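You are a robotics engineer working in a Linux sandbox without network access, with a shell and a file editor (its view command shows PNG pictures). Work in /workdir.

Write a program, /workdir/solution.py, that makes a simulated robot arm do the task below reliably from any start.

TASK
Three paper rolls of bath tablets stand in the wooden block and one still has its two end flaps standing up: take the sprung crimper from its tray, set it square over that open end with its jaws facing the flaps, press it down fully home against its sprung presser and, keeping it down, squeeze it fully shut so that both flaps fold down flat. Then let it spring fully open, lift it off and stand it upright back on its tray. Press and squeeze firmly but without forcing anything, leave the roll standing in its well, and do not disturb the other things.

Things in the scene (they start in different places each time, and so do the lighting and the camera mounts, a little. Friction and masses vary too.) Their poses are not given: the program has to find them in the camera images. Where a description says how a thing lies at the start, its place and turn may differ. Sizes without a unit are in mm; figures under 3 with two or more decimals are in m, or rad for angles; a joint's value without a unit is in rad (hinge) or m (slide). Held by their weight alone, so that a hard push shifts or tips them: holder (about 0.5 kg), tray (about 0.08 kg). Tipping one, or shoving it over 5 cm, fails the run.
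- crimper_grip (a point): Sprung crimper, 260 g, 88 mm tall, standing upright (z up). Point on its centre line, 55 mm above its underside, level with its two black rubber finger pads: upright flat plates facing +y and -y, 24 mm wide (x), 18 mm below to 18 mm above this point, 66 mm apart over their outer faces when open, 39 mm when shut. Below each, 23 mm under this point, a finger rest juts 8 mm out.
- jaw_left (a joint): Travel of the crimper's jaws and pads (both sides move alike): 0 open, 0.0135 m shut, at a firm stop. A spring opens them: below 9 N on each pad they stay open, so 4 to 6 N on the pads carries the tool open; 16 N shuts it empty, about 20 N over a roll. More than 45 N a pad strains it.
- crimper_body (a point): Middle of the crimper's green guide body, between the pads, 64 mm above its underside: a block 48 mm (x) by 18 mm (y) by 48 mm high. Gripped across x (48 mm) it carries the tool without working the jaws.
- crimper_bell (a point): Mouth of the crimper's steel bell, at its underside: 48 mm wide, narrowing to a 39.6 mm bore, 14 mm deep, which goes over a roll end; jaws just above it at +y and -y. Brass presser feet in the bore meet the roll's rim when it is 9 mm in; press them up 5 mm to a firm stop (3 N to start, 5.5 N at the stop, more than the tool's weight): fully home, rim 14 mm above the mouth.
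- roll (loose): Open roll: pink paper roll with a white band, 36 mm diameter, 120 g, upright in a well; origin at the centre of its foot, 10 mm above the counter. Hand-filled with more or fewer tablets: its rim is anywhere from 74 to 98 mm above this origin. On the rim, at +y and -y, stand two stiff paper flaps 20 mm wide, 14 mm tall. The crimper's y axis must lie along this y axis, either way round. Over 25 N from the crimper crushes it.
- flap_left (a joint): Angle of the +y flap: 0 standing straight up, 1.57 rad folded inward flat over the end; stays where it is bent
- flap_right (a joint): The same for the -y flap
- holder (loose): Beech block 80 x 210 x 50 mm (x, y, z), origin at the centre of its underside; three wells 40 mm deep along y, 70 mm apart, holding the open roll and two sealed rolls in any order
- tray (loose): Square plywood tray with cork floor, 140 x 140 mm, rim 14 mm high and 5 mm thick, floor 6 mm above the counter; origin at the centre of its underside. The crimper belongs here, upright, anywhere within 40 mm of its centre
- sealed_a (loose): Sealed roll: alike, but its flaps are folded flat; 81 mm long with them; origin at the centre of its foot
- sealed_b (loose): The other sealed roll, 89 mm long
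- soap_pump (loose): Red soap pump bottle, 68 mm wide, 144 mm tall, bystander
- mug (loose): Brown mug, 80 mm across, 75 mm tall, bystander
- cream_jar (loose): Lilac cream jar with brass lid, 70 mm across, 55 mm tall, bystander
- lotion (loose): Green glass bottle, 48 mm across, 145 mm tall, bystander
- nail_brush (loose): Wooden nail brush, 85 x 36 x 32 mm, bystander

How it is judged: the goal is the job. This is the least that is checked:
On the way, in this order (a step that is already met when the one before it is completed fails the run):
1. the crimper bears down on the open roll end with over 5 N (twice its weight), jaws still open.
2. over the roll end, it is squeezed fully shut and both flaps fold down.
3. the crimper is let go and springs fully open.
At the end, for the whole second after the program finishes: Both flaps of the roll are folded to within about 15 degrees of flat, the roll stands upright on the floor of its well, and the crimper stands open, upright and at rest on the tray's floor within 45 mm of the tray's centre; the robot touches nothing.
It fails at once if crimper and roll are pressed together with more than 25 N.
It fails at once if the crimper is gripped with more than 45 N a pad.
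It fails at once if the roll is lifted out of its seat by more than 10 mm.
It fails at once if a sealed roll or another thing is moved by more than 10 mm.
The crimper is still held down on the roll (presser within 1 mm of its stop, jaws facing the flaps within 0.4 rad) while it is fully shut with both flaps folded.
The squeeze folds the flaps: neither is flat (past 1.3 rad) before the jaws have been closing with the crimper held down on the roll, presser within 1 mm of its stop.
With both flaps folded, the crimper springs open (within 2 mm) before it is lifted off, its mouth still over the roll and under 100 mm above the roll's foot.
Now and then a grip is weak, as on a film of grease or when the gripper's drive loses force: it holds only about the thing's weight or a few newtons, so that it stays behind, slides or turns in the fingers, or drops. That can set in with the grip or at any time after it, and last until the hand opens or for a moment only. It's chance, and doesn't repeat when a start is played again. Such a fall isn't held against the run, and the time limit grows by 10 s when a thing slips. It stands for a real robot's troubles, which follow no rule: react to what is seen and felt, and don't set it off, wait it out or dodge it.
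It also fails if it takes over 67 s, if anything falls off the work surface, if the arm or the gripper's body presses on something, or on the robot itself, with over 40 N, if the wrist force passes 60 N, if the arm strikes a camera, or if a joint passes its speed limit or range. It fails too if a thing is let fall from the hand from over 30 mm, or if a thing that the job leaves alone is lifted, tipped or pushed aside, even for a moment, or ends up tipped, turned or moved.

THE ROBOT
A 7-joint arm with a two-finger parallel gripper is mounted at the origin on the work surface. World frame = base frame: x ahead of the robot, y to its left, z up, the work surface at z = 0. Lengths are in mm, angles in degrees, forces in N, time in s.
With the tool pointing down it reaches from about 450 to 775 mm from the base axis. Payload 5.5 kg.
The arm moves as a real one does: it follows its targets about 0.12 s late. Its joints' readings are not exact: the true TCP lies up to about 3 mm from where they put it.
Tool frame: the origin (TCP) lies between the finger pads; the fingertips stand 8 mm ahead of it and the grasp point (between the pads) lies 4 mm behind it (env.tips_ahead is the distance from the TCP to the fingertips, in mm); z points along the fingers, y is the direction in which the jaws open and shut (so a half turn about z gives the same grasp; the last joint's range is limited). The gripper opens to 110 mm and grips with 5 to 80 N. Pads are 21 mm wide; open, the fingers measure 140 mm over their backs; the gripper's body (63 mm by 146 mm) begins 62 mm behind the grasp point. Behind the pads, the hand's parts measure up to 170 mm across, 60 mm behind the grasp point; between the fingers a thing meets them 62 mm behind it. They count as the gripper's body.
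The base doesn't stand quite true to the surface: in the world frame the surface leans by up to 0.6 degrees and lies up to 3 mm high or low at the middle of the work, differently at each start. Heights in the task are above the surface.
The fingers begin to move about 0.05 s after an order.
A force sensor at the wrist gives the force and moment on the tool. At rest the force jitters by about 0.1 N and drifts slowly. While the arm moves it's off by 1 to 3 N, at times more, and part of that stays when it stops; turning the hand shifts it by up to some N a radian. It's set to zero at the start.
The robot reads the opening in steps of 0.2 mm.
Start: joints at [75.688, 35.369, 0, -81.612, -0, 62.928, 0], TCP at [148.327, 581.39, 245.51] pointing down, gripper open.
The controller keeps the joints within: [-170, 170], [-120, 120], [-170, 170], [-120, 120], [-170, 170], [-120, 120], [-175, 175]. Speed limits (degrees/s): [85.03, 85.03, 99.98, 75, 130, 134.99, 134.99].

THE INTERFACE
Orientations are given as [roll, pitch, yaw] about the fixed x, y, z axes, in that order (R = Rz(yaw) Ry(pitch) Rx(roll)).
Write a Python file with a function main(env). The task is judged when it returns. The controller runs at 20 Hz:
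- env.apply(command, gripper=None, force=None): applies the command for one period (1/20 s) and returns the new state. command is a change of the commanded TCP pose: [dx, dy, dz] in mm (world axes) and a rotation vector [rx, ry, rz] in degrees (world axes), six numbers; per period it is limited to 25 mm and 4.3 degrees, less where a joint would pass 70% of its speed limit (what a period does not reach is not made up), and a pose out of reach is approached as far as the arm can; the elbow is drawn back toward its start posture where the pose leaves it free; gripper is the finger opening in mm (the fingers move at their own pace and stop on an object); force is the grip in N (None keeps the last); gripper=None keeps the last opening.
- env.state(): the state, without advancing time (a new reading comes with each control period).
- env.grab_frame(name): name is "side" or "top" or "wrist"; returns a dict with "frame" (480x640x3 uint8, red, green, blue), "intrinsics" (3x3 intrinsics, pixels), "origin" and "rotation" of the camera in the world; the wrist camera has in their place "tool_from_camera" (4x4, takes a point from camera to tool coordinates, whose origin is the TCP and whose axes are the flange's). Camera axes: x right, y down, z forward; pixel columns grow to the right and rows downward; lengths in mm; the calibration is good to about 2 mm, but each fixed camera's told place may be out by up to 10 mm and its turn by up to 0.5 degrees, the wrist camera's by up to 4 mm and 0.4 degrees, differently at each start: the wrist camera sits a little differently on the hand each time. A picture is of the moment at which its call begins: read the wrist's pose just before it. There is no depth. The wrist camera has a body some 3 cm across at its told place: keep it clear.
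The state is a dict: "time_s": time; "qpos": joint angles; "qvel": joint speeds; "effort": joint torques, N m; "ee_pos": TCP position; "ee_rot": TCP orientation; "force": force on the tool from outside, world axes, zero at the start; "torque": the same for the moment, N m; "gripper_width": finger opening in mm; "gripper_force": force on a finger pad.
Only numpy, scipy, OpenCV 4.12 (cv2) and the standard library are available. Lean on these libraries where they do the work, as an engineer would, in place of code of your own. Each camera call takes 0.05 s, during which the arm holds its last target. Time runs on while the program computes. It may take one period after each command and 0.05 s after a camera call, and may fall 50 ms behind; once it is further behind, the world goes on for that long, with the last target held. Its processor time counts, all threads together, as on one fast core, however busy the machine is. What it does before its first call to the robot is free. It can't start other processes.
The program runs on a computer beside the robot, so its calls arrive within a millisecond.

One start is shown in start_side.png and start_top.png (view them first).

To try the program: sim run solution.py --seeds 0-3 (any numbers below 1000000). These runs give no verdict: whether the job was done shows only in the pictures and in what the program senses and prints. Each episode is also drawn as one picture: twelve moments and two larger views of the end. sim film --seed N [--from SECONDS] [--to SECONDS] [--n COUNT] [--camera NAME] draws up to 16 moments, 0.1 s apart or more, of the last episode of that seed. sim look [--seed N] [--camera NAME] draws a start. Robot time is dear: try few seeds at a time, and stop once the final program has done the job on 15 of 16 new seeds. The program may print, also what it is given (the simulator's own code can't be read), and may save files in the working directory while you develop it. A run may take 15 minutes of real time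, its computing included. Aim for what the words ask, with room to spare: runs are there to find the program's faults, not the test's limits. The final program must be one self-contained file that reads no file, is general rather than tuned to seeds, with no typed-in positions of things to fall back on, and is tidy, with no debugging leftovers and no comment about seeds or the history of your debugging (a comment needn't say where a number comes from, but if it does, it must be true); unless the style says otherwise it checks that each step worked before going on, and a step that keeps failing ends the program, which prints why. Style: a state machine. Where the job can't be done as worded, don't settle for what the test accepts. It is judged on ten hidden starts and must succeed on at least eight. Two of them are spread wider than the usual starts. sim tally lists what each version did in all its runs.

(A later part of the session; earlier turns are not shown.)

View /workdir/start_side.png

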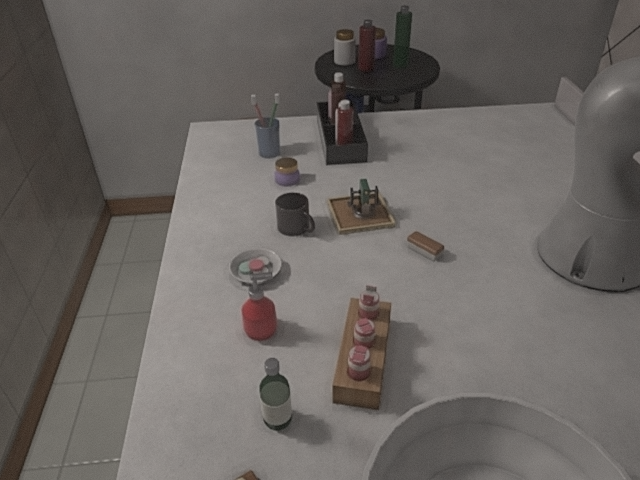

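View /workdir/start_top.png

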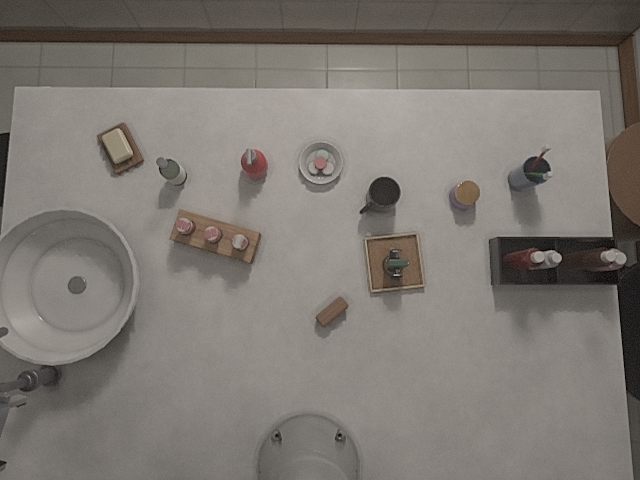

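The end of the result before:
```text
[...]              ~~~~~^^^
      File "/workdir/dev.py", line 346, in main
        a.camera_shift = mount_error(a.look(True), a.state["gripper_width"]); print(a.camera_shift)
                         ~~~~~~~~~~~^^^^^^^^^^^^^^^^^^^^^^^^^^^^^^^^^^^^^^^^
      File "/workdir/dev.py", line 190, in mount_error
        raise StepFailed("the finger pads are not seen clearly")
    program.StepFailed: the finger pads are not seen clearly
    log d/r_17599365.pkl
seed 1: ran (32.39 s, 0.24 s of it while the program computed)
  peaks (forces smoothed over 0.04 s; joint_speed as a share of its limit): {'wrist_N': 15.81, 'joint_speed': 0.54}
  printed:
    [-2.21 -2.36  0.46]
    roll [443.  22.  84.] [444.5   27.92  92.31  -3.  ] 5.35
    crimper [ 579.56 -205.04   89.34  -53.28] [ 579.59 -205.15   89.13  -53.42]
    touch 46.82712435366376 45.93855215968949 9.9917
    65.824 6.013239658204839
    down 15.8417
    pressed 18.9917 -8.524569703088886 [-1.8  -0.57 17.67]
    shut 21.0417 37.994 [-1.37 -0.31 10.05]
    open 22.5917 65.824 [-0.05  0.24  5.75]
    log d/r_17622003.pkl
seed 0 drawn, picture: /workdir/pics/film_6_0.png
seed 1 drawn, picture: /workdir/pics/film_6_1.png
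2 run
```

```bash
cd /workdir; cat > lg.py <<'E'
import pickle,sys,numpy as np,cv2
np.set_printoptions(precision=2,suppress=True,linewidth=160)
S,F=pickle.load(open(sys.argv[1],'rb'))
if len(sys.argv)>2:
  z=0;k=int(sys.argv[4]) if len(sys.argv)>4 else 1
  for s in S[::k]:
    if float(sys.argv[2])<=s['time_s']<=float(sys.argv[3]): print(f"{s['time_s']:.2f}",s['ee_pos'],s['force'],s['torque'],f"w{s['gripper_width']:.1f} gf{s['gripper_force']:.1f} dz{s['cmd'][2]:.2f}",s['g'],s['f'])
im=[]
for f in F:
    if f['name']=='wrist':
        i=cv2.resize(f['frame'][:400,80:560,::-1],None,fx=.8,fy=.8,interpolation=cv2.INTER_AREA); cv2.putText(i,f"{f['st']['time_s']:.1f}",(5,20),0,.6,(0,255,255));im.append(i)
im=im[-24:]
while len(im)%4: im.append(im[0]*0)
cv2.imwrite('m.png',np.vstack([np.hstack(im[i:i+4]) for i in range(0,len(im),4)]))
E
python3 lg.py d/r_17599365.pkl; cp m.png m2.png; python3 lg.py d/r_17622003.pkl 9.3 24
```

View /workdir/m.png

View /workdir/m2.png

```text
9.34 [ 579.56 -205.04   50.35] [-4.45  2.22  0.03] [0.01 0.02 0.04] w75.0 gf0.0 dz0.00 None None
9.39 [ 579.56 -205.04   50.34] [-4.37  2.38  0.11] [0.01 0.01 0.05] w75.0 gf0.0 dz0.00 None None
9.44 [ 579.56 -205.04   50.34] [-4.5   2.35  0.08] [0.01 0.02 0.05] w75.0 gf0.0 dz0.00 None None
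9.49 [ 579.56 -205.04   50.33] [-4.39  2.52  0.23] [0.01 0.01 0.06] w75.0 gf0.0 dz-0.40 None None
9.54 [ 579.58 -205.05   50.19] [-4.22  2.46  0.16] [0.   0.02 0.05] w75.0 gf0.0 dz-0.40 None None
9.59 [ 579.58 -205.05   49.92] [-4.34  2.46  0.3 ] [0.01 0.02 0.05] w75.0 gf0.0 dz-0.40 None None
9.64 [ 579.57 -205.04   49.57] [-4.3   2.26  0.14] [0.01 0.01 0.04] w75.0 gf0.0 dz-0.40 None None
9.69 [ 579.57 -205.05   49.19] [-4.04  2.53  0.3 ] [0.   0.02 0.05] w75.0 gf0.0 dz-0.40 None None
9.74 [ 579.57 -205.04   48.79] [-4.21  2.37  0.7 ] [0.   0.01 0.05] w75.0 gf0.0 dz-0.40 None None
9.79 [ 579.57 -205.03   48.39] [-4.41  2.21  0.47] [0.01 0.01 0.05] w75.0 gf0.0 dz-0.40 None None
9.84 [ 579.56 -205.04   47.98] [-4.47  2.36  0.45] [0.   0.02 0.05] w75.0 gf0.0 dz-0.40 None None
9.89 [ 579.56 -205.04   47.59] [-4.25  2.27  0.16] [0.01 0.01 0.05] w75.0 gf0.0 dz-0.40 None None
9.94 [ 579.55 -205.04   47.19] [-4.56  2.47 -0.02] [0.02 0.03 0.06] w75.0 gf0.1 dz-0.40 None None
9.99 [ 579.55 -205.07   46.83] [-5.94  2.23  6.01] [-0.04  0.33  0.06] w75.0 gf3.1 dz-0.40 None None
10.04 [ 579.6  -205.12   46.61] [-6.91  2.36 12.51] [0.01 0.68 0.05] w75.0 gf6.3 dz0.33 None None
10.09 [ 579.63 -205.14   46.58] [-7.2   2.79 12.22] [0.03 0.72 0.05] w75.0 gf6.1 dz0.62 None None
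10.14 [ 579.58 -205.11   46.76] [-6.41  2.3   6.66] [0.02 0.52 0.05] w75.0 gf3.3 dz0.33 None None
10.19 [ 579.56 -205.09   46.97] [-5.4   2.55  2.12] [-0.03  0.29  0.05] w75.0 gf1.0 dz0.00 None None
10.24 [ 579.55 -205.07   47.11] [-4.67  2.35  0.82] [-0.    0.1   0.05] w75.0 gf0.3 dz0.00 None None
10.29 [ 579.56 -205.05   47.18] [-4.26  2.31  0.2 ] [0.   0.04 0.05] w75.0 gf0.1 dz0.00 None None
10.34 [ 579.57 -205.05   47.21] [-4.22  2.46  0.06] [0.01 0.01 0.05] w75.0 gf0.0 dz0.00 None None
10.39 [ 579.58 -205.04   47.22] [-4.42  2.34 -0.05] [0.   0.01 0.06] w75.0 gf0.0 dz0.00 None None
10.44 [ 579.58 -205.04   47.22] [-4.16  2.3   0.26] [0.01 0.01 0.05] w75.0 gf0.0 dz0.00 None None
10.49 [ 579.56 -205.04   47.23] [-4.51  2.33 -0.11] [0.   0.02 0.05] w75.0 gf0.0 dz0.00 30 6
10.54 [ 579.56 -205.04   47.22] [-4.8   2.55  0.65] [ 0.21 -0.18  0.07] w65.8 gf1.9 dz0.00 30 6
10.59 [ 579.59 -205.03   47.25] [-4.27  2.58  0.68] [ 0.05 -0.01  0.07] w65.8 gf6.0 dz0.00 30 6
10.64 [ 579.6  -205.03   47.25] [-4.16  2.39  0.78] [ 0.06 -0.    0.06] w65.8 gf6.0 dz0.00 30 6
10.69 [ 579.59 -205.03   47.25] [-4.17  2.51  0.8 ] [ 0.05 -0.01  0.06] w65.8 gf6.0 dz0.00 30 6
10.74 [ 579.59 -205.03   47.26] [-3.97  2.55  0.77] [ 0.05 -0.    0.06] w65.8 gf6.0 dz0.00 30 6
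10.79 [ 579.6  -205.03   47.26] [-4.11  2.44  0.92] [ 0.06 -0.01  0.04] w65.8 gf6.0 dz0.00 30 6
10.84 [ 579.6  -205.02   47.26] [-4.18  2.42  0.67] [ 0.05 -0.01  0.06] w65.8 gf6.0 dz0.00 30 6
10.89 [ 579.6  -205.03   47.26] [-4.25  2.67  0.69] [ 0.06 -0.01  0.06] w65.8 gf6.0 dz0.00 30 6
10.94 [ 579.59 -205.03   47.25] [-4.22  2.56  0.97] [ 0.07 -0.02  0.05] w65.8 gf6.0 dz0.00 30 6
10.99 [ 579.59 -205.02   47.25] [-3.94  2.5   0.64] [ 0.06 -0.02  0.06] w65.8 gf6.0 dz0.00 30 6
11.04 [ 579.59 -205.03   47.25] [-4.25  2.39  0.69] [ 0.07 -0.01  0.06] w65.8 gf6.0 dz0.00 30 6
11.09 [ 579.6  -205.03   47.26] [-4.17  2.42  0.73] [ 0.06 -0.01  0.06] w65.8 gf6.0 dz0.00 30 6
11.14 [ 579.6  -205.04   47.27] [-4.05  2.61  0.91] [0.06 0.01 0.05] w65.8 gf6.0 dz0.00 30 6
11.19 [ 579.6  -205.03   47.26] [-4.17  2.68  0.79] [ 0.05 -0.    0.06] w65.8 gf6.0 dz0.00 30 6
11.24 [ 579.6  -205.02   47.26] [-4.24  2.71  0.57] [ 0.07 -0.01  0.05] w65.8 gf6.0 dz0.00 30 6
11.34 [ 579.59 -205.02   47.28] [-4.17  2.55 -0.1 ] [ 0.06 -0.03  0.05] w65.8 gf6.0 dz0.81 None None
11.39 [ 579.53 -205.     47.55] [-3.95  2.25 -3.57] [0.   0.02 0.05] w65.8 gf6.0 dz2.34 None None
11.44 [ 579.4  -204.97   48.59] [-4.45  1.82 -4.09] [0.01 0.03 0.05] w65.8 gf6.0 dz3.73 None None
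11.49 [ 579.35 -204.96   50.85] [-4.33  2.24 -4.22] [0.01 0.02 0.04] w65.8 gf6.0 dz4.97 None None
11.54 [ 579.35 -204.95   54.38] [-5.04  2.13 -3.7 ] [-0.    0.01  0.05] w65.8 gf6.0 dz6.06 None None
11.59 [ 579.36 -204.96   59.11] [-5.2   2.43 -3.88] [0.01 0.03 0.05] w65.8 gf6.0 dz7.01 None None
11.64 [ 579.39 -204.97   64.95] [-4.51  1.82 -3.6 ] [0.01 0.01 0.05] w65.8 gf6.0 dz7.81 None None
11.69 [ 579.42 -204.98   71.75] [-4.89  2.38 -4.16] [0.01 0.02 0.05] w65.8 gf6.0 dz8.47 None None
11.74 [ 579.46 -204.99   79.35] [-3.99  1.85 -2.9 ] [0.   0.   0.06] w65.8 gf6.0 dz8.98 None None
11.79 [ 579.49 -205.     87.64] [-3.91  2.72 -3.12] [0.01 0.01 0.06] w65.8 gf6.0 dz9.34 None None
11.84 [ 579.52 -205.     96.44] [-4.61  2.03 -1.89] [0.01 0.02 0.06] w65.8 gf6.0 dz9.56 None None
11.89 [ 579.56 -205.01  105.64] [-4.68  3.16 -1.81] [0.02 0.01 0.05] w65.8 gf6.0 dz9.63 None None
11.94 [ 579.58 -205.03  115.07] [-3.98  1.91 -2.3 ] [0.   0.02 0.05] w65.8 gf6.0 dz9.56 None None
11.99 [ 579.59 -205.04  124.59] [-3.61  1.35 -2.58] [-0.01  0.02  0.05] w65.8 gf6.0 dz9.34 None None
12.04 [ 579.61 -205.04  134.06] [-3.59  2.49 -2.31] [0.01 0.02 0.05] w65.8 gf6.0 dz8.98 None None
12.09 [ 579.63 -205.05  143.33] [-3.53  2.55 -3.12] [0.01 0.02 0.06] w65.8 gf6.0 dz8.47 None None
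12.14 [ 579.65 -205.04  152.25] [-4.22  3.09 -2.33] [0.01 0.02 0.06] w65.8 gf6.0 dz7.81 None None
12.19 [ 579.65 -205.05  160.68] [-5.    2.96 -1.07] [0.01 0.02 0.06] w65.8 gf6.0 dz7.01 None None
12.24 [ 579.65 -205.06  168.48] [-4.47  2.6  -1.02] [0.01 0.01 0.04] w65.8 gf6.0 dz6.06 None None
12.29 [ 579.65 -205.06  175.5 ] [-4.03  2.3  -1.2 ] [0.02 0.01 0.06] w65.8 gf6.0 dz4.97 None None
12.34 [ 579.65 -205.05  181.57] [-3.81  1.89 -1.59] [0.01 0.02 0.06] w65.8 gf6.0 dz3.73 None None
12.39 [ 579.64 -205.07  186.59] [-3.85  2.04 -1.23] [0.01 0.02 0.06] w65.8 gf6.0 dz2.34 None None
12.44 [ 579.64 -205.07  190.38] [-4.17  2.07 -0.71] [0.01 0.02 0.07] w65.8 gf6.0 dz0.81 None None
12.49 [ 579.65 -205.07  192.84] [-4.62  2.47 -0.66] [0.01 0.02 0.06] w65.8 gf6.0 dz0.00 None None
12.54 [ 579.62 -205.06  194.08] [-4.57  2.46 -1.62] [0.01 0.02 0.06] w65.8 gf6.0 dz0.00 None None
12.59 [ 579.57 -205.05  194.59] [-4.25  2.96 -2.02] [0.01 0.02 0.05] w65.8 gf6.0 dz0.00 None None
12.64 [ 579.54 -205.03  194.79] [-4.57  2.5  -2.23] [0.   0.02 0.06] w65.8 gf6.0 dz0.00 None None
12.69 [ 579.52 -205.01  194.85] [-4.54  2.73 -2.03] [0.01 0.03 0.05] w65.8 gf6.0 dz0.00 None None
12.74 [ 579.5  -205.02  194.88] [-4.5   2.38 -2.22] [0.01 0.01 0.07] w65.8 gf6.0 dz0.00 None None
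12.84 [ 579.49 -205.01  194.89] [-4.16  2.42 -2.41] [-0.02  0.01  0.05] w65.8 gf6.0 dz0.00 None None
12.89 [ 579.35 -204.77  194.89] [-3.81  1.71 -2.49] [-0.05 -0.02  0.05] w65.8 gf6.0 dz0.00 None None
12.94 [ 578.77 -203.82  194.84] [-3.5   1.73 -2.3 ] [-0.06 -0.03  0.06] w65.8 gf6.0 dz0.00 None None
12.99 [ 577.75 -202.06  194.86] [-3.22  0.6  -2.16] [-0.09 -0.02  0.05] w65.8 gf6.0 dz0.00 None None
13.04 [ 576.11 -199.27  194.86] [-4.03  1.29 -1.82] [-0.09 -0.02  0.05] w65.8 gf6.0 dz0.00 None None
13.09 [ 573.89 -195.42  194.86] [-3.7   2.27 -2.65] [-0.09 -0.03  0.04] w65.8 gf6.0 dz0.00 None None
13.14 [ 571.11 -190.62  194.87] [-3.73  2.24 -1.65] [-0.06 -0.03  0.06] w65.8 gf6.0 dz0.00 None None
13.19 [ 567.82 -184.88  194.87] [-4.05  1.62 -2.21] [-0.07 -0.02  0.05] w65.8 gf6.0 dz0.00 None None
13.24 [ 564.06 -178.34  194.89] [-2.94  1.53 -2.35] [-0.05 -0.02  0.06] w65.8 gf6.0 dz0.00 None None
13.29 [ 559.86 -171.05  194.89] [-3.53  2.01 -2.44] [-0.05 -0.01  0.05] w65.8 gf6.0 dz0.00 None None
13.34 [ 555.28 -163.07  194.9 ] [-3.08  0.89 -3.02] [-0.04 -0.    0.05] w65.8 gf6.0 dz0.00 None None
13.39 [ 550.35 -154.51  194.91] [-4.44  2.08 -3.23] [-0.03 -0.    0.04] w65.8 gf6.0 dz0.00 None None
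13.44 [ 545.11 -145.43  194.92] [-5.21  0.16 -2.96] [-0.03  0.    0.04] w65.8 gf6.0 dz0.00 None None
13.49 [ 539.63 -135.91  194.93] [-5.27  0.6  -2.47] [-0.02  0.01  0.04] w65.8 gf6.0 dz0.00 None None
13.54 [ 533.93 -126.02  194.94] [-4.66  1.17 -2.24] [-0.01  0.01  0.04] w65.8 gf6.0 dz0.00 None None
13.59 [ 528.06 -115.86  194.94] [-4.65  0.21 -2.85] [-0.01  0.01  0.04] w65.8 gf6.0 dz0.00 None None
13.64 [ 522.08 -105.49  194.96] [-3.71  1.23 -3.17] [-0.01  0.01  0.04] w65.8 gf6.0 dz0.00 None None
13.69 [516.01 -95.   194.96] [-3.55  0.43 -3.28] [0.   0.02 0.03] w65.8 gf6.0 dz0.00 None None
13.74 [509.92 -84.45 194.96] [-3.2   0.48 -1.84] [0.01 0.01 0.04] w65.8 gf6.0 dz0.00 None None
13.79 [503.83 -73.95 194.96] [-3.61  0.63 -2.45] [0.02 0.02 0.04] w65.8 gf6.0 dz0.00 None None
13.84 [497.8  -63.55 194.96] [-3.61  0.94 -3.65] [0.02 0.02 0.04] w65.8 gf6.0 dz0.00 None None
13.89 [491.89 -53.34 194.97] [-3.82 -0.16 -2.78] [0.02 0.03 0.04] w65.8 gf6.0 dz0.00 None None
13.94 [486.11 -43.4  194.97] [-4.32  1.5  -2.54] [0.04 0.03 0.03] w65.8 gf6.0 dz0.00 None None
13.99 [480.53 -33.8  194.97] [-3.48  1.07 -2.27] [0.04 0.04 0.03] w65.8 gf6.0 dz0.00 None None
14.04 [475.19 -24.63 194.97] [-3.79  0.45 -1.71] [0.04 0.05 0.02] w65.8 gf6.0 dz0.00 None None
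14.09 [470.14 -15.95 194.97] [-3.79  1.28 -2.03] [0.05 0.05 0.02] w65.8 gf6.0 dz0.00 None None
14.14 [465.41  -7.84 194.96] [-4.03  1.31 -2.1 ] [0.05 0.04 0.04] w65.8 gf6.0 dz0.00 None None
14.19 [461.07  -0.4  194.96] [-2.94  0.48 -0.7 ] [0.04 0.05 0.03] w65.8 gf6.0 dz0.00 None None
14.24 [457.14   6.31 194.96] [-4.28  1.07 -1.36] [0.05 0.05 0.03] w65.8 gf6.0 dz0.00 None None
14.29 [453.68  12.22 194.96] [-4.12  1.78 -1.77] [0.07 0.07 0.02] w65.8 gf6.0 dz0.00 None None
14.34 [450.73  17.24 194.96] [-4.54  1.34 -1.91] [0.08 0.06 0.03] w65.8 gf6.0 dz0.00 None None
14.39 [448.35  21.31 194.95] [-4.17  1.28 -2.07] [0.08 0.07 0.02] w65.8 gf6.0 dz0.00 None None
14.44 [446.57  24.33 194.95] [-4.5   1.76 -3.15] [0.08 0.06 0.02] w65.8 gf6.0 dz0.00 None None
14.49 [445.5   26.23 194.98] [-3.87  1.41 -2.37] [0.05 0.06 0.02] w65.8 gf6.0 dz0.00 None None
14.54 [444.87  27.23 194.96] [-3.76  1.11 -2.38] [0.04 0.04 0.01] w65.8 gf6.0 dz0.00 None None
14.59 [444.61  27.65 194.95] [-3.46  0.6  -2.61] [0.02 0.02 0.01] w65.8 gf6.0 dz0.00 None None
14.64 [444.51  27.81 194.94] [-3.52  0.51 -2.32] [-0.    0.02  0.01] w65.8 gf6.0 dz0.00 None None
14.69 [444.46  27.87 194.94] [-3.35  0.1  -2.69] [0.01 0.01 0.02] w65.8 gf6.0 dz0.00 None None
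14.74 [444.45  27.9  194.94] [-3.54  0.13 -2.21] [-0.    0.02 -0.  ] w65.8 gf6.0 dz0.00 None None
14.84 [444.44  27.94 194.9 ] [-3.32  0.25 -1.7 ] [-0.01  0.    0.01] w65.8 gf6.0 dz-1.28 None None
14.89 [444.48  27.92 194.4 ] [-3.17  0.09 -1.17] [-0.    0.01  0.01] w65.8 gf6.0 dz-3.47 None None
14.94 [444.55  27.88 192.71] [-3.79  0.04 -0.83] [0.01 0.   0.02] w65.8 gf6.0 dz-5.12 None None
14.99 [444.59  27.9  189.41] [-3.37  0.19 -0.49] [0.   0.02 0.02] w65.8 gf6.0 dz-6.21 None None
15.04 [444.55  27.91 184.72] [-3.44  0.1  -1.19] [-0.01  0.03  0.02] w65.8 gf6.0 dz-6.76 None None
15.09 [444.58  27.9  179.01] [-3.41 -0.32 -1.14] [-0.01  0.02  0.02] w65.8 gf6.0 dz-6.76 None None
15.14 [444.58  27.9  172.71] [-3.42 -0.16 -2.16] [-0.    0.01  0.02] w65.8 gf6.0 dz-6.21 None None
15.19 [444.53  27.91 166.34] [-3.82 -0.12 -3.73] [-0.    0.02  0.01] w65.8 gf6.0 dz-5.12 None None
15.24 [444.46  27.9  160.45] [-3.31  0.24 -3.91] [-0.    0.01  0.02] w65.8 gf6.0 dz-3.47 None None
15.29 [444.44  27.91 155.61] [-3.91  0.43 -4.47] [-0.    0.02  0.01] w65.8 gf6.0 dz-1.28 None None
15.34 [444.35  27.91 152.31] [-3.3  -0.11 -4.71] [-0.    0.02  0.02] w65.8 gf6.0 dz0.00 None None
15.39 [444.3   27.91 150.51] [-3.37  0.03 -3.34] [0.01 0.02 0.02] w65.8 gf6.0 dz0.00 None None
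15.44 [444.33  27.92 149.74] [-3.27  0.08 -2.41] [-0.02  0.02  0.  ] w65.8 gf6.0 dz0.00 None None
15.49 [444.37  27.92 149.44] [-3.3   0.06 -2.62] [-0.01  0.02  0.01] w65.8 gf6.0 dz0.00 None None
15.54 [444.4   27.92 149.33] [-3.35  0.12 -2.49] [0.01 0.02 0.02] w65.8 gf6.0 dz0.00 None None
15.59 [444.42  27.95 149.29] [-3.39  0.14 -2.53] [-0.    0.02  0.02] w65.8 gf6.0 dz0.00 None None
15.69 [444.43  27.92 149.26] [-3.21  0.09 -2.43] [0.   0.01 0.01] w65.8 gf6.0 dz0.00 None None
15.74 [444.43  27.91 149.25] [-3.45  0.21 -2.43] [0.   0.02 0.01] w65.8 gf6.0 dz0.00 None None
15.79 [444.43  27.91 149.25] [-3.3   0.06 -2.38] [-0.02  0.02  0.01] w65.8 gf6.0 dz0.00 None None
15.84 [444.44  27.91 149.26] [-3.42  0.01 -2.44] [0.01 0.01 0.01] w65.8 gf6.0 dz0.00 None None
15.89 [444.44  27.91 149.23] [-3.51  0.16 -2.42] [0.   0.02 0.03] w65.8 gf6.0 dz-0.60 None None
15.94 [444.46  27.89 149.03] [-3.21 -0.03 -2.08] [-0.01  0.02  0.02] w65.8 gf6.0 dz-0.60 None None
15.99 [444.45  27.89 148.61] [-3.41 -0.1  -2.35] [-0.    0.02  0.02] w65.8 gf6.0 dz-0.60 None None
16.04 [444.45  27.91 148.09] [-3.67  0.09 -2.63] [-0.    0.03  0.03] w65.8 gf6.0 dz-0.60 None None
16.09 [444.44  27.9  147.52] [-3.8  -0.16 -2.51] [-0.01  0.02  0.02] w65.8 gf6.0 dz-0.60 None None
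16.14 [444.43  27.92 146.92] [-3.67  0.04 -2.5 ] [0.   0.02 0.03] w65.8 gf6.0 dz-0.60 None None
16.19 [444.43  27.92 146.33] [-3.49  0.05 -2.4 ] [-0.01  0.01  0.01] w65.8 gf6.0 dz-0.60 None None
16.24 [444.43  27.91 145.73] [-3.64  0.47 -2.22] [-0.02  0.02  0.03] w65.8 gf6.0 dz-0.60 None None
16.29 [444.43  27.92 145.13] [-3.38  0.4  -2.22] [-0.    0.02  0.01] w65.8 gf6.0 dz-0.60 None None
16.34 [444.43  27.92 144.54] [-3.48  0.13 -2.38] [0.01 0.02 0.02] w65.8 gf6.0 dz-0.60 None None
16.39 [444.44  27.91 143.93] [-3.48  0.31 -2.46] [-0.02  0.02  0.01] w65.8 gf6.0 dz-0.60 None None
16.44 [444.44  27.91 143.34] [-3.47  0.22 -2.39] [0.01 0.01 0.01] w65.8 gf6.0 dz-0.60 None None
16.49 [444.43  27.91 142.73] [-3.74  0.28 -2.3 ] [-0.01  0.01  0.01] w65.8 gf6.0 dz-0.60 None None
16.54 [444.43  27.91 142.14] [-3.75  0.11 -2.28] [-0.01  0.02  0.01] w65.8 gf6.0 dz-0.60 None None
16.59 [444.43  27.91 141.53] [-3.55  0.29 -2.41] [-0.01  0.02  0.02] w65.8 gf6.0 dz-0.60 None None
16.64 [444.43  27.91 140.93] [-3.13  0.22 -2.34] [0.   0.01 0.02] w65.8 gf6.0 dz-0.60 None None
16.69 [444.43  27.92 140.33] [-3.34  0.06 -2.1 ] [-0.01  0.01  0.03] w65.8 gf6.0 dz-0.60 None None
16.74 [444.43  27.92 139.73] [-3.38  0.48 -2.12] [0.01 0.02 0.02] w65.8 gf6.0 dz-0.60 None None
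16.79 [444.43  27.92 139.13] [-3.61  0.25 -2.4 ] [0.01 0.02 0.01] w65.8 gf6.0 dz-0.60 None None
16.84 [444.44  27.91 138.54] [-3.38  0.18 -2.62] [-0.01  0.01  0.01] w65.8 gf6.0 dz-0.60 None None
16.89 [444.42  27.91 137.93] [-3.2   0.29 -2.4 ] [-0.01  0.01  0.03] w65.8 gf6.0 dz-0.60 None None
16.94 [444.44  27.92 137.34] [-3.44  0.21 -2.06] [-0.01  0.01  0.03] w65.8 gf6.0 dz-0.60 None None
16.99 [444.44  27.92 136.74] [-3.63  0.13 -2.32] [-0.    0.01  0.01] w65.8 gf6.0 dz-0.60 None None
17.04 [444.44  27.92 136.13] [-3.63 -0.07 -2.45] [0.   0.01 0.02] w65.8 gf6.0 dz-0.60 None None
17.09 [444.44  27.91 135.54] [-3.53  0.08 -2.53] [-0.01  0.01  0.01] w65.8 gf6.0 dz-0.60 None None
17.14 [444.43  27.91 134.93] [-3.51  0.26 -2.54] [0.01 0.01 0.02] w65.8 gf6.0 dz-0.60 None None
17.19 [444.43  27.92 134.33] [-3.5   0.65 -2.69] [-0.01  0.01  0.01] w65.8 gf6.0 dz-0.60 None None
17.24 [444.43  27.92 133.73] [-3.32  0.3  -2.69] [0.01 0.02 0.03] w65.8 gf6.0 dz-0.60 None None
17.29 [444.43  27.9  133.13] [-3.35  0.02 -2.55] [-0.    0.02  0.01] w65.8 gf6.0 dz-0.60 None None
17.34 [444.43  27.91 132.53] [-3.54 -0.04 -2.98] [-0.01  0.01  0.01] w65.8 gf6.0 dz-0.60 None None
17.39 [444.43  27.92 131.93] [-3.28 -0.1  -2.72] [-0.01  0.01  0.02] w65.8 gf6.0 dz-0.60 None None
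17.44 [444.43  27.92 131.33] [-3.44  0.16 -2.31] [0.   0.01 0.03] w65.8 gf6.0 dz-0.60 None None
17.49 [444.43  27.92 130.73] [-3.13  0.09 -2.4 ] [-0.01  0.01  0.02] w65.8 gf6.0 dz-0.60 None None
17.54 [444.44  27.91 130.13] [-3.48  0.45 -2.36] [-0.    0.02  0.02] w65.8 gf6.0 dz-0.60 None None
17.59 [444.44  27.92 129.53] [-3.35  0.44 -2.49] [-0.    0.01  0.01] w65.8 gf6.0 dz-0.60 None None
17.64 [444.47  27.92 128.96] [-3.84  0.27  0.71] [0.   0.1  0.01] w65.8 gf6.1 dz-0.60 None None
17.69 [444.47  27.92 128.4 ] [-3.68  0.57  0.87] [-0.01  0.12  0.02] w65.8 gf6.1 dz-0.20 None None
17.74 [444.47  27.92 127.95] [-3.79  0.67  1.16] [-0.01  0.12  0.02] w65.8 gf6.1 dz-0.20 None None
17.79 [444.48  27.91 127.63] [-3.75  0.34  1.43] [-0.02  0.12  0.01] w65.8 gf6.1 dz-0.20 None None
17.84 [444.47  27.91 127.38] [-3.92  0.53  1.71] [-0.    0.12  0.01] w65.8 gf6.1 dz-0.20 None None
17.89 [444.48  27.93 127.17] [-3.91  0.39  2.11] [-0.02  0.14  0.01] w65.8 gf6.1 dz-0.20 None None
17.94 [444.49  27.92 126.96] [-3.84  0.33  2.09] [-0.02  0.15  0.02] w65.8 gf6.1 dz-0.20 None None
17.99 [444.49  27.91 126.76] [-3.98  0.33  1.9 ] [-0.01  0.15  0.  ] w65.8 gf6.1 dz-0.20 None None
18.04 [444.49  27.91 126.56] [-4.07  0.33  1.98] [-0.02  0.14  0.02] w65.8 gf6.1 dz-0.20 None None
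18.09 [444.49  27.91 126.36] [-3.78 -0.08  2.39] [-0.01  0.15  0.02] w65.8 gf6.2 dz-0.20 None None
18.14 [444.49  27.91 126.16] [-3.95  0.02  2.13] [-0.03  0.15  0.01] w65.8 gf6.2 dz-0.20 None None
18.19 [444.49  27.92 125.97] [-3.95  0.06  2.68] [-0.02  0.16  0.01] w65.8 gf6.2 dz-0.20 None None
18.24 [444.49  27.92 125.77] [-3.95  0.2   2.7 ] [-0.03  0.16  0.01] w65.8 gf6.2 dz-0.20 None None
18.29 [444.49  27.92 125.57] [-4.02 -0.01  2.61] [-0.02  0.17  0.02] w65.8 gf6.2 dz-0.20 None None
18.34 [444.49  27.91 125.37] [-3.82  0.22  2.79] [-0.02  0.17  0.01] w65.8 gf6.2 dz-0.20 None None
18.39 [444.5   27.91 125.17] [-3.79 -0.03  2.63] [-0.02  0.17  0.01] w65.8 gf6.2 dz-0.20 None None
18.44 [444.5   27.92 124.98] [-4.16  0.21  3.31] [-0.02  0.17  0.01] w65.8 gf6.2 dz-0.20 None None
18.49 [444.49  27.92 124.78] [-4.36  0.11  3.28] [-0.02  0.18  0.02] w65.8 gf6.2 dz-0.20 None None
18.54 [444.5   27.91 124.58] [-4.18  0.11  3.23] [-0.02  0.19  0.03] w65.8 gf6.2 dz-0.20 None None
18.59 [444.5   27.91 124.38] [-4.28  0.13  3.17] [-0.04  0.18  0.01] w65.8 gf6.2 dz-0.20 None None
18.64 [444.51  27.91 124.18] [-4.16 -0.18  5.6 ] [-0.05  0.21  0.02] w65.8 gf6.3 dz-0.20 None None
18.69 [444.56  27.91 124.04] [-4.2  -0.43  9.12] [-0.12  0.27  0.  ] w65.8 gf6.6 dz-0.20 None None
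18.74 [444.6   27.9  123.89] [-4.92 -0.6  11.79] [-0.18  0.33  0.02] w65.8 gf6.8 dz0.00 None None
18.79 [444.64  27.89 123.82] [-5.17 -0.63 14.19] [-0.15  0.39  0.  ] w65.8 gf7.3 dz0.00 None None
18.84 [444.68  27.89 123.8 ] [-5.3  -0.43 14.95] [-0.16  0.44  0.02] w66.1 gf7.7 dz0.00 None None
18.89 [444.68  27.9  123.78] [-5.26 -0.61 15.07] [-0.16  0.45  0.02] w66.1 gf8.3 dz0.00 None None
18.94 [444.68  27.89 123.78] [-5.28 -0.68 15.25] [-0.16  0.44  0.02] w66.1 gf8.3 dz0.00 None None
18.99 [444.7   27.9  123.79] [-5.15 -0.47 15.25] [-0.16  0.45  0.01] w66.1 gf8.3 dz0.00 None None
19.09 [444.69  27.92 123.79] [-5.36 -0.56 15.64] [-0.12  0.46  0.01] w65.8 gf9.6 dz0.08 30 8.0
19.14 [444.68  27.91 123.82] [-5.23 -0.48 15.27] [-0.09  0.47  0.02] w65.1 gf10.3 dz0.08 30 9.157894736842106
19.19 [444.66  27.88 123.86] [-5.27 -0.4  13.93] [-0.12  0.46  0.01] w61.5 gf10.9 dz0.08 30 10.31578947368421
19.24 [444.64  27.9  123.9 ] [-5.11 -0.14 12.38] [-0.14  0.43  0.02] w60.7 gf11.8 dz0.06 30 11.473684210526315
19.29 [444.64  27.92 123.95] [-4.85  0.22 11.12] [0.01 0.38 0.01] w58.8 gf12.8 dz0.05 30 12.631578947368421
19.34 [444.63  27.93 123.99] [-4.9  -0.03 10.12] [-0.04  0.36  0.04] w58.3 gf13.9 dz0.04 30 13.789473684210527
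19.39 [444.62  27.93 124.03] [-4.71 -0.09 10.46] [-0.01  0.36  0.03] w56.4 gf15.1 dz0.03 30 14.947368421052632
19.44 [444.62  27.92 124.07] [-4.86 -0.08 11.51] [-0.06  0.39  0.03] w53.0 gf16.4 dz0.03 30 16.105263157894736
19.49 [444.62  27.92 124.11] [-4.63 -0.22  9.73] [-0.05  0.37  0.02] w41.4 gf17.0 dz0.04 30 17.263157894736842
19.54 [444.6   27.92 124.12] [-4.79 -0.49  9.24] [-0.06  0.32  0.02] w38.5 gf19.3 dz0.02 30 18.42105263157895
19.59 [444.6   27.91 124.14] [-4.64 -0.38  8.66] [-0.05  0.32  0.01] w38.5 gf19.9 dz0.02 30 19.578947368421055
19.64 [444.58  27.91 124.15] [-4.6  -0.49  8.53] [-0.05  0.3   0.03] w38.5 gf21.0 dz0.01 30 20.736842105263158
19.69 [444.59  27.92 124.16] [-4.59 -0.36  8.46] [-0.06  0.31  0.01] w38.2 gf22.2 dz0.01 30 21.894736842105264
19.74 [444.58  27.91 124.17] [-4.72 -0.35  8.3 ] [-0.05  0.31  0.03] w38.2 gf23.4 dz0.01 30 23.05263157894737
19.79 [444.58  27.92 124.19] [-4.58 -0.13  7.89] [-0.05  0.3   0.02] w38.2 gf24.6 dz0.01 30 24.210526315789473
19.84 [444.57  27.92 124.19] [-4.64 -0.32  8.18] [-0.06  0.31  0.02] w38.2 gf25.6 dz0.00 30 25.36842105263158
19.89 [444.58  27.92 124.2 ] [-4.61  0.    7.95] [-0.05  0.3   0.03] w38.2 gf26.8 dz0.01 30 26.526315789473685
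19.94 [444.58  27.92 124.2 ] [-4.65 -0.13  8.33] [-0.06  0.31  0.03] w38.2 gf28.1 dz0.00 30 27.68421052631579
19.99 [444.58  27.91 124.21] [-4.63 -0.22  8.48] [-0.04  0.3   0.01] w38.0 gf29.2 dz0.01 30 28.842105263157897
20.04 [444.58  27.92 124.22] [-4.85 -0.32  8.75] [-0.05  0.31  0.01] w38.0 gf30.5 dz0.01 30 30.0
20.09 [444.57  27.92 124.22] [-4.45 -0.1   8.18] [-0.05  0.32  0.03] w38.0 gf30.4 dz0.01 30 30
20.14 [444.58  27.92 124.23] [-4.78 -0.29  8.04] [-0.04  0.31  0.03] w38.0 gf30.4 dz0.01 30 30
20.19 [444.57  27.91 124.23] [-4.74 -0.17  7.57] [-0.05  0.3   0.02] w38.0 gf30.3 dz0.00 30 30
20.24 [444.57  27.91 124.23] [-4.63 -0.33  7.55] [-0.05  0.29  0.03] w38.0 gf30.3 dz-0.00 30 30
20.29 [444.56  27.92 124.24] [-4.61 -0.02  7.58] [-0.06  0.3   0.02] w38.0 gf30.3 dz-0.00 30 30
20.34 [444.57  27.92 124.24] [-4.53 -0.03  7.67] [-0.05  0.3   0.02] w38.0 gf30.5 dz-0.00 30 30
20.39 [444.57  27.92 124.24] [-4.4  -0.2   7.84] [-0.05  0.28  0.02] w38.0 gf30.5 dz0.00 30 30
20.44 [444.57  27.92 124.24] [-4.48 -0.12  7.73] [-0.05  0.3   0.03] w38.0 gf30.5 dz0.00 30 30
20.49 [444.57  27.92 124.24] [-4.48 -0.06  7.63] [-0.05  0.29  0.02] w38.0 gf30.5 dz0.00 30 30
20.54 [444.57  27.91 124.24] [-4.57 -0.09  7.53] [-0.05  0.28  0.03] w38.0 gf30.5 dz0.00 30 30
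20.59 [444.57  27.91 124.24] [-4.54 -0.29  7.65] [-0.04  0.29  0.02] w38.0 gf30.5 dz-0.00 30 30
20.64 [444.57  27.91 124.24] [-4.47 -0.03  7.34] [-0.05  0.28  0.02] w38.0 gf30.5 dz0.00 30 30
20.69 [444.57  27.91 124.24] [-4.55 -0.32  7.34] [-0.04  0.27  0.01] w38.0 gf30.5 dz-0.00 30 30
20.74 [444.56  27.92 124.24] [-4.47 -0.1   7.55] [-0.04  0.28  0.02] w38.0 gf30.5 dz-0.00 30 30
20.79 [444.57  27.92 124.24] [-4.49  0.03  7.67] [-0.05  0.28  0.02] w38.0 gf30.5 dz-0.00 30 30
20.84 [444.57  27.92 124.23] [-4.56 -0.19  7.66] [-0.05  0.28  0.02] w38.0 gf30.5 dz0.00 30 30
20.89 [444.58  27.92 124.24] [-4.57 -0.05  7.45] [-0.04  0.27  0.03] w38.0 gf30.4 dz0.00 30 30
20.94 [444.58  27.91 124.24] [-4.42 -0.18  7.33] [-0.05  0.28  0.02] w38.0 gf30.4 dz-0.00 30 30
20.99 [444.58  27.92 124.24] [-4.34 -0.23  7.25] [-0.04  0.27  0.03] w38.0 gf30.4 dz-0.00 30 30
21.04 [444.58  27.92 124.24] [-4.72 -0.21  7.63] [-0.04  0.25  0.02] w38.0 gf30.4 dz-0.00 30 30
21.14 [444.56  27.92 124.19] [-3.51 -0.3   3.41] [-0.28  0.07  0.03] w65.8 gf4.9 dz0.00 None 5
21.19 [444.58  27.93 124.18] [-3.29  0.24  3.2 ] [0.02 0.03 0.01] w65.8 gf6.6 dz0.00 None 5
21.24 [444.58  27.94 124.17] [-3.05 -0.01  3.16] [0.03 0.02 0.01] w65.8 gf6.6 dz0.00 None 5
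21.29 [444.58  27.93 124.17] [-3.17  0.09  3.25] [0.02 0.03 0.01] w65.8 gf6.6 dz0.00 None 5
21.34 [444.58  27.93 124.17] [-3.49  0.1   2.86] [0.01 0.02 0.03] w65.8 gf6.6 dz0.00 None 5
21.39 [444.58  27.93 124.17] [-3.36 -0.    3.01] [0.02 0.04 0.02] w65.8 gf6.6 dz0.00 None 5
21.44 [444.58  27.94 124.17] [-3.52  0.09  3.13] [0.02 0.02 0.02] w65.8 gf6.6 dz0.00 None 5
21.49 [444.57  27.94 124.17] [-3.42  0.17  3.05] [0.02 0.03 0.02] w65.8 gf6.6 dz0.00 None 5
21.54 [444.57  27.95 124.17] [-3.27  0.2   3.05] [0.05 0.04 0.03] w65.8 gf6.6 dz0.00 None 5
21.59 [444.57  27.95 124.17] [-3.2   0.37  3.22] [0.07 0.04 0.01] w65.8 gf6.6 dz0.00 None 5
21.64 [444.58  27.94 124.17] [-3.19  0.52  3.29] [0.09 0.04 0.01] w65.8 gf6.6 dz0.00 None 5
21.69 [444.57  27.94 124.17] [-3.41  0.65  3.23] [0.08 0.03 0.  ] w65.8 gf6.6 dz0.00 None 5
21.74 [444.58  27.95 124.17] [-3.62  0.32  3.03] [0.09 0.04 0.02] w65.8 gf6.6 dz0.00 None 5
21.79 [444.58  27.94 124.17] [-3.23  0.6   3.04] [0.07 0.03 0.03] w65.8 gf6.6 dz0.00 None 5
21.84 [444.57  27.95 124.17] [-3.61  0.43  3.11] [0.07 0.04 0.02] w65.8 gf6.6 dz0.00 None 5
21.89 [444.58  27.94 124.17] [-3.34  0.31  2.94] [0.08 0.04 0.02] w65.8 gf6.6 dz0.00 None 5
21.94 [444.58  27.95 124.17] [-3.38  0.14  3.19] [0.08 0.04 0.01] w65.8 gf6.6 dz0.00 None 5
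21.99 [444.57  27.95 124.17] [-3.31  0.29  3.25] [0.08 0.04 0.02] w65.8 gf6.6 dz0.00 None 5
22.04 [444.57  27.94 124.17] [-3.21  0.47  3.08] [0.07 0.03 0.02] w65.8 gf6.6 dz0.00 None 5
22.09 [444.58  27.94 124.17] [-3.46  0.38  3.15] [0.07 0.03 0.01] w65.8 gf6.6 dz0.00 None 5
22.14 [444.57  27.95 124.17] [-3.26  0.48  3.05] [0.07 0.03 0.02] w65.8 gf6.6 dz0.00 None 5
22.19 [444.58  27.95 124.18] [-3.21  0.41  3.19] [0.09 0.04 0.02] w65.8 gf6.6 dz0.00 None 5
22.24 [444.57  27.94 124.17] [-3.33  0.26  3.24] [0.08 0.03 0.03] w65.8 gf6.6 dz0.00 None 5
22.29 [444.57  27.94 124.17] [-3.28  0.27  3.24] [0.07 0.04 0.02] w65.8 gf6.6 dz0.00 None 5
22.34 [444.57  27.94 124.16] [-3.22  0.4   3.14] [0.09 0.03 0.02] w65.8 gf6.6 dz0.00 None 5
22.39 [444.58  27.94 124.17] [-3.25  0.25  3.16] [0.08 0.05 0.01] w65.8 gf6.6 dz0.00 None 5
22.44 [444.57  27.94 124.17] [-3.18  0.33  3.18] [0.09 0.04 0.02] w65.8 gf6.6 dz0.00 None 5
22.49 [444.56  27.95 124.16] [-3.31  0.39  3.36] [0.08 0.04 0.  ] w65.8 gf6.6 dz0.00 None 5
22.54 [444.57  27.94 124.17] [-3.35  0.57  3.38] [0.07 0.05 0.01] w65.8 gf6.6 dz0.00 None 5
22.59 [444.57  27.95 124.17] [-3.39  0.34  3.33] [0.08 0.04 0.02] w65.8 gf6.6 dz0.00 None 5
22.69 [444.57  27.94 124.17] [-3.26  0.23  3.26] [ 0.07  0.05 -0.  ] w65.8 gf7.2 dz0.00 None 6
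22.74 [444.56  27.94 124.17] [-3.39  0.07  3.05] [0.06 0.04 0.01] w65.8 gf7.1 dz0.15 None None
22.79 [444.55  27.94 124.23] [-3.29  0.3   3.01] [0.08 0.04 0.02] w65.8 gf7.2 dz0.42 None None
22.84 [444.55  27.93 124.43] [-3.37  0.46  3.12] [0.07 0.05 0.01] w65.8 gf7.1 dz0.66 None None
22.89 [444.54  27.94 124.83] [-3.04  0.71  2.59] [0.05 0.04 0.01] w65.8 gf7.1 dz0.87 None None
22.94 [444.54  27.9  125.45] [-3.19  0.68  2.45] [0.06 0.03 0.02] w65.8 gf7.0 dz1.04 None None
22.99 [444.54  27.93 126.26] [-3.09  0.36  2.02] [0.03 0.02 0.02] w65.8 gf6.9 dz1.20 None None
23.04 [444.53  27.92 127.26] [-3.39  0.4   1.17] [0.02 0.01 0.01] w65.8 gf6.8 dz1.31 None None
23.09 [444.53  27.92 128.41] [-3.43  0.72  0.54] [0.02 0.01 0.01] w65.8 gf6.7 dz1.41 None None
23.14 [444.51  27.91 129.66] [-3.6   0.27 -2.98] [0.01 0.03 0.01] w65.8 gf6.2 dz1.46 None None
23.19 [444.44  27.91 130.98] [-3.17  0.19 -2.68] [-0.    0.03  0.01] w65.8 gf6.2 dz1.49 None None
23.24 [444.43  27.92 132.41] [-3.36  0.1  -2.4 ] [-0.    0.01  0.02] w65.8 gf6.2 dz1.50 None None
23.29 [444.43  27.92 133.87] [-3.28  0.14 -2.21] [-0.01  0.    0.02] w65.8 gf6.2 dz1.47 None None
23.34 [444.44  27.9  135.34] [-4.07  0.04 -2.46] [-0.01  0.02  0.01] w65.8 gf6.2 dz1.40 None None
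23.39 [444.43  27.9  136.78] [-3.59  0.1  -2.48] [-0.    0.02  0.02] w65.8 gf6.2 dz1.31 None None
23.44 [444.44  27.91 138.19] [-3.46  0.16 -2.74] [-0.    0.01  0.01] w65.8 gf6.2 dz1.19 None None
23.49 [444.44  27.91 139.49] [-3.32 -0.31 -2.57] [-0.01  0.02  0.01] w65.8 gf6.2 dz1.05 None None
23.54 [444.45  27.92 140.67] [-3.5   0.43 -2.41] [-0.    0.02  0.01] w65.8 gf6.2 dz0.87 None None
23.59 [444.45  27.92 141.72] [-3.59  0.29 -2.09] [-0.    0.02  0.01] w65.8 gf6.2 dz0.65 None None
23.64 [444.46  27.92 142.59] [-3.74  0.19 -2.28] [-0.    0.01  0.01] w65.8 gf6.2 dz0.42 None None
23.69 [444.46  27.92 143.25] [-3.26  0.35 -2.45] [0.   0.02 0.02] w65.8 gf6.2 dz0.14 None None
23.74 [444.45  27.91 143.71] [-3.48  0.02 -2.91] [0.01 0.02 0.01] w65.8 gf6.2 dz1.19 None None
23.79 [444.41  27.91 144.39] [-3.39  0.02 -3.42] [-0.01  0.02  0.02] w65.8 gf6.1 dz3.25 None None
23.84 [444.34  27.91 146.07] [-3.54 -0.15 -4.14] [-0.01  0.02  0.01] w65.8 gf6.1 dz4.86 None None
23.89 [444.31  27.9  149.16] [-3.29  0.2  -4.1 ] [-0.01  0.02  0.02] w65.8 gf6.1 dz6.00 None None
23.94 [444.33  27.9  153.65] [-2.94  0.41 -3.67] [-0.    0.02  0.  ] w65.8 gf6.1 dz6.69 None None
23.99 [444.37  27.91 159.24] [-2.85  1.4  -3.2 ] [0.   0.03 0.  ] w65.8 gf6.2 dz6.92 None None
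```

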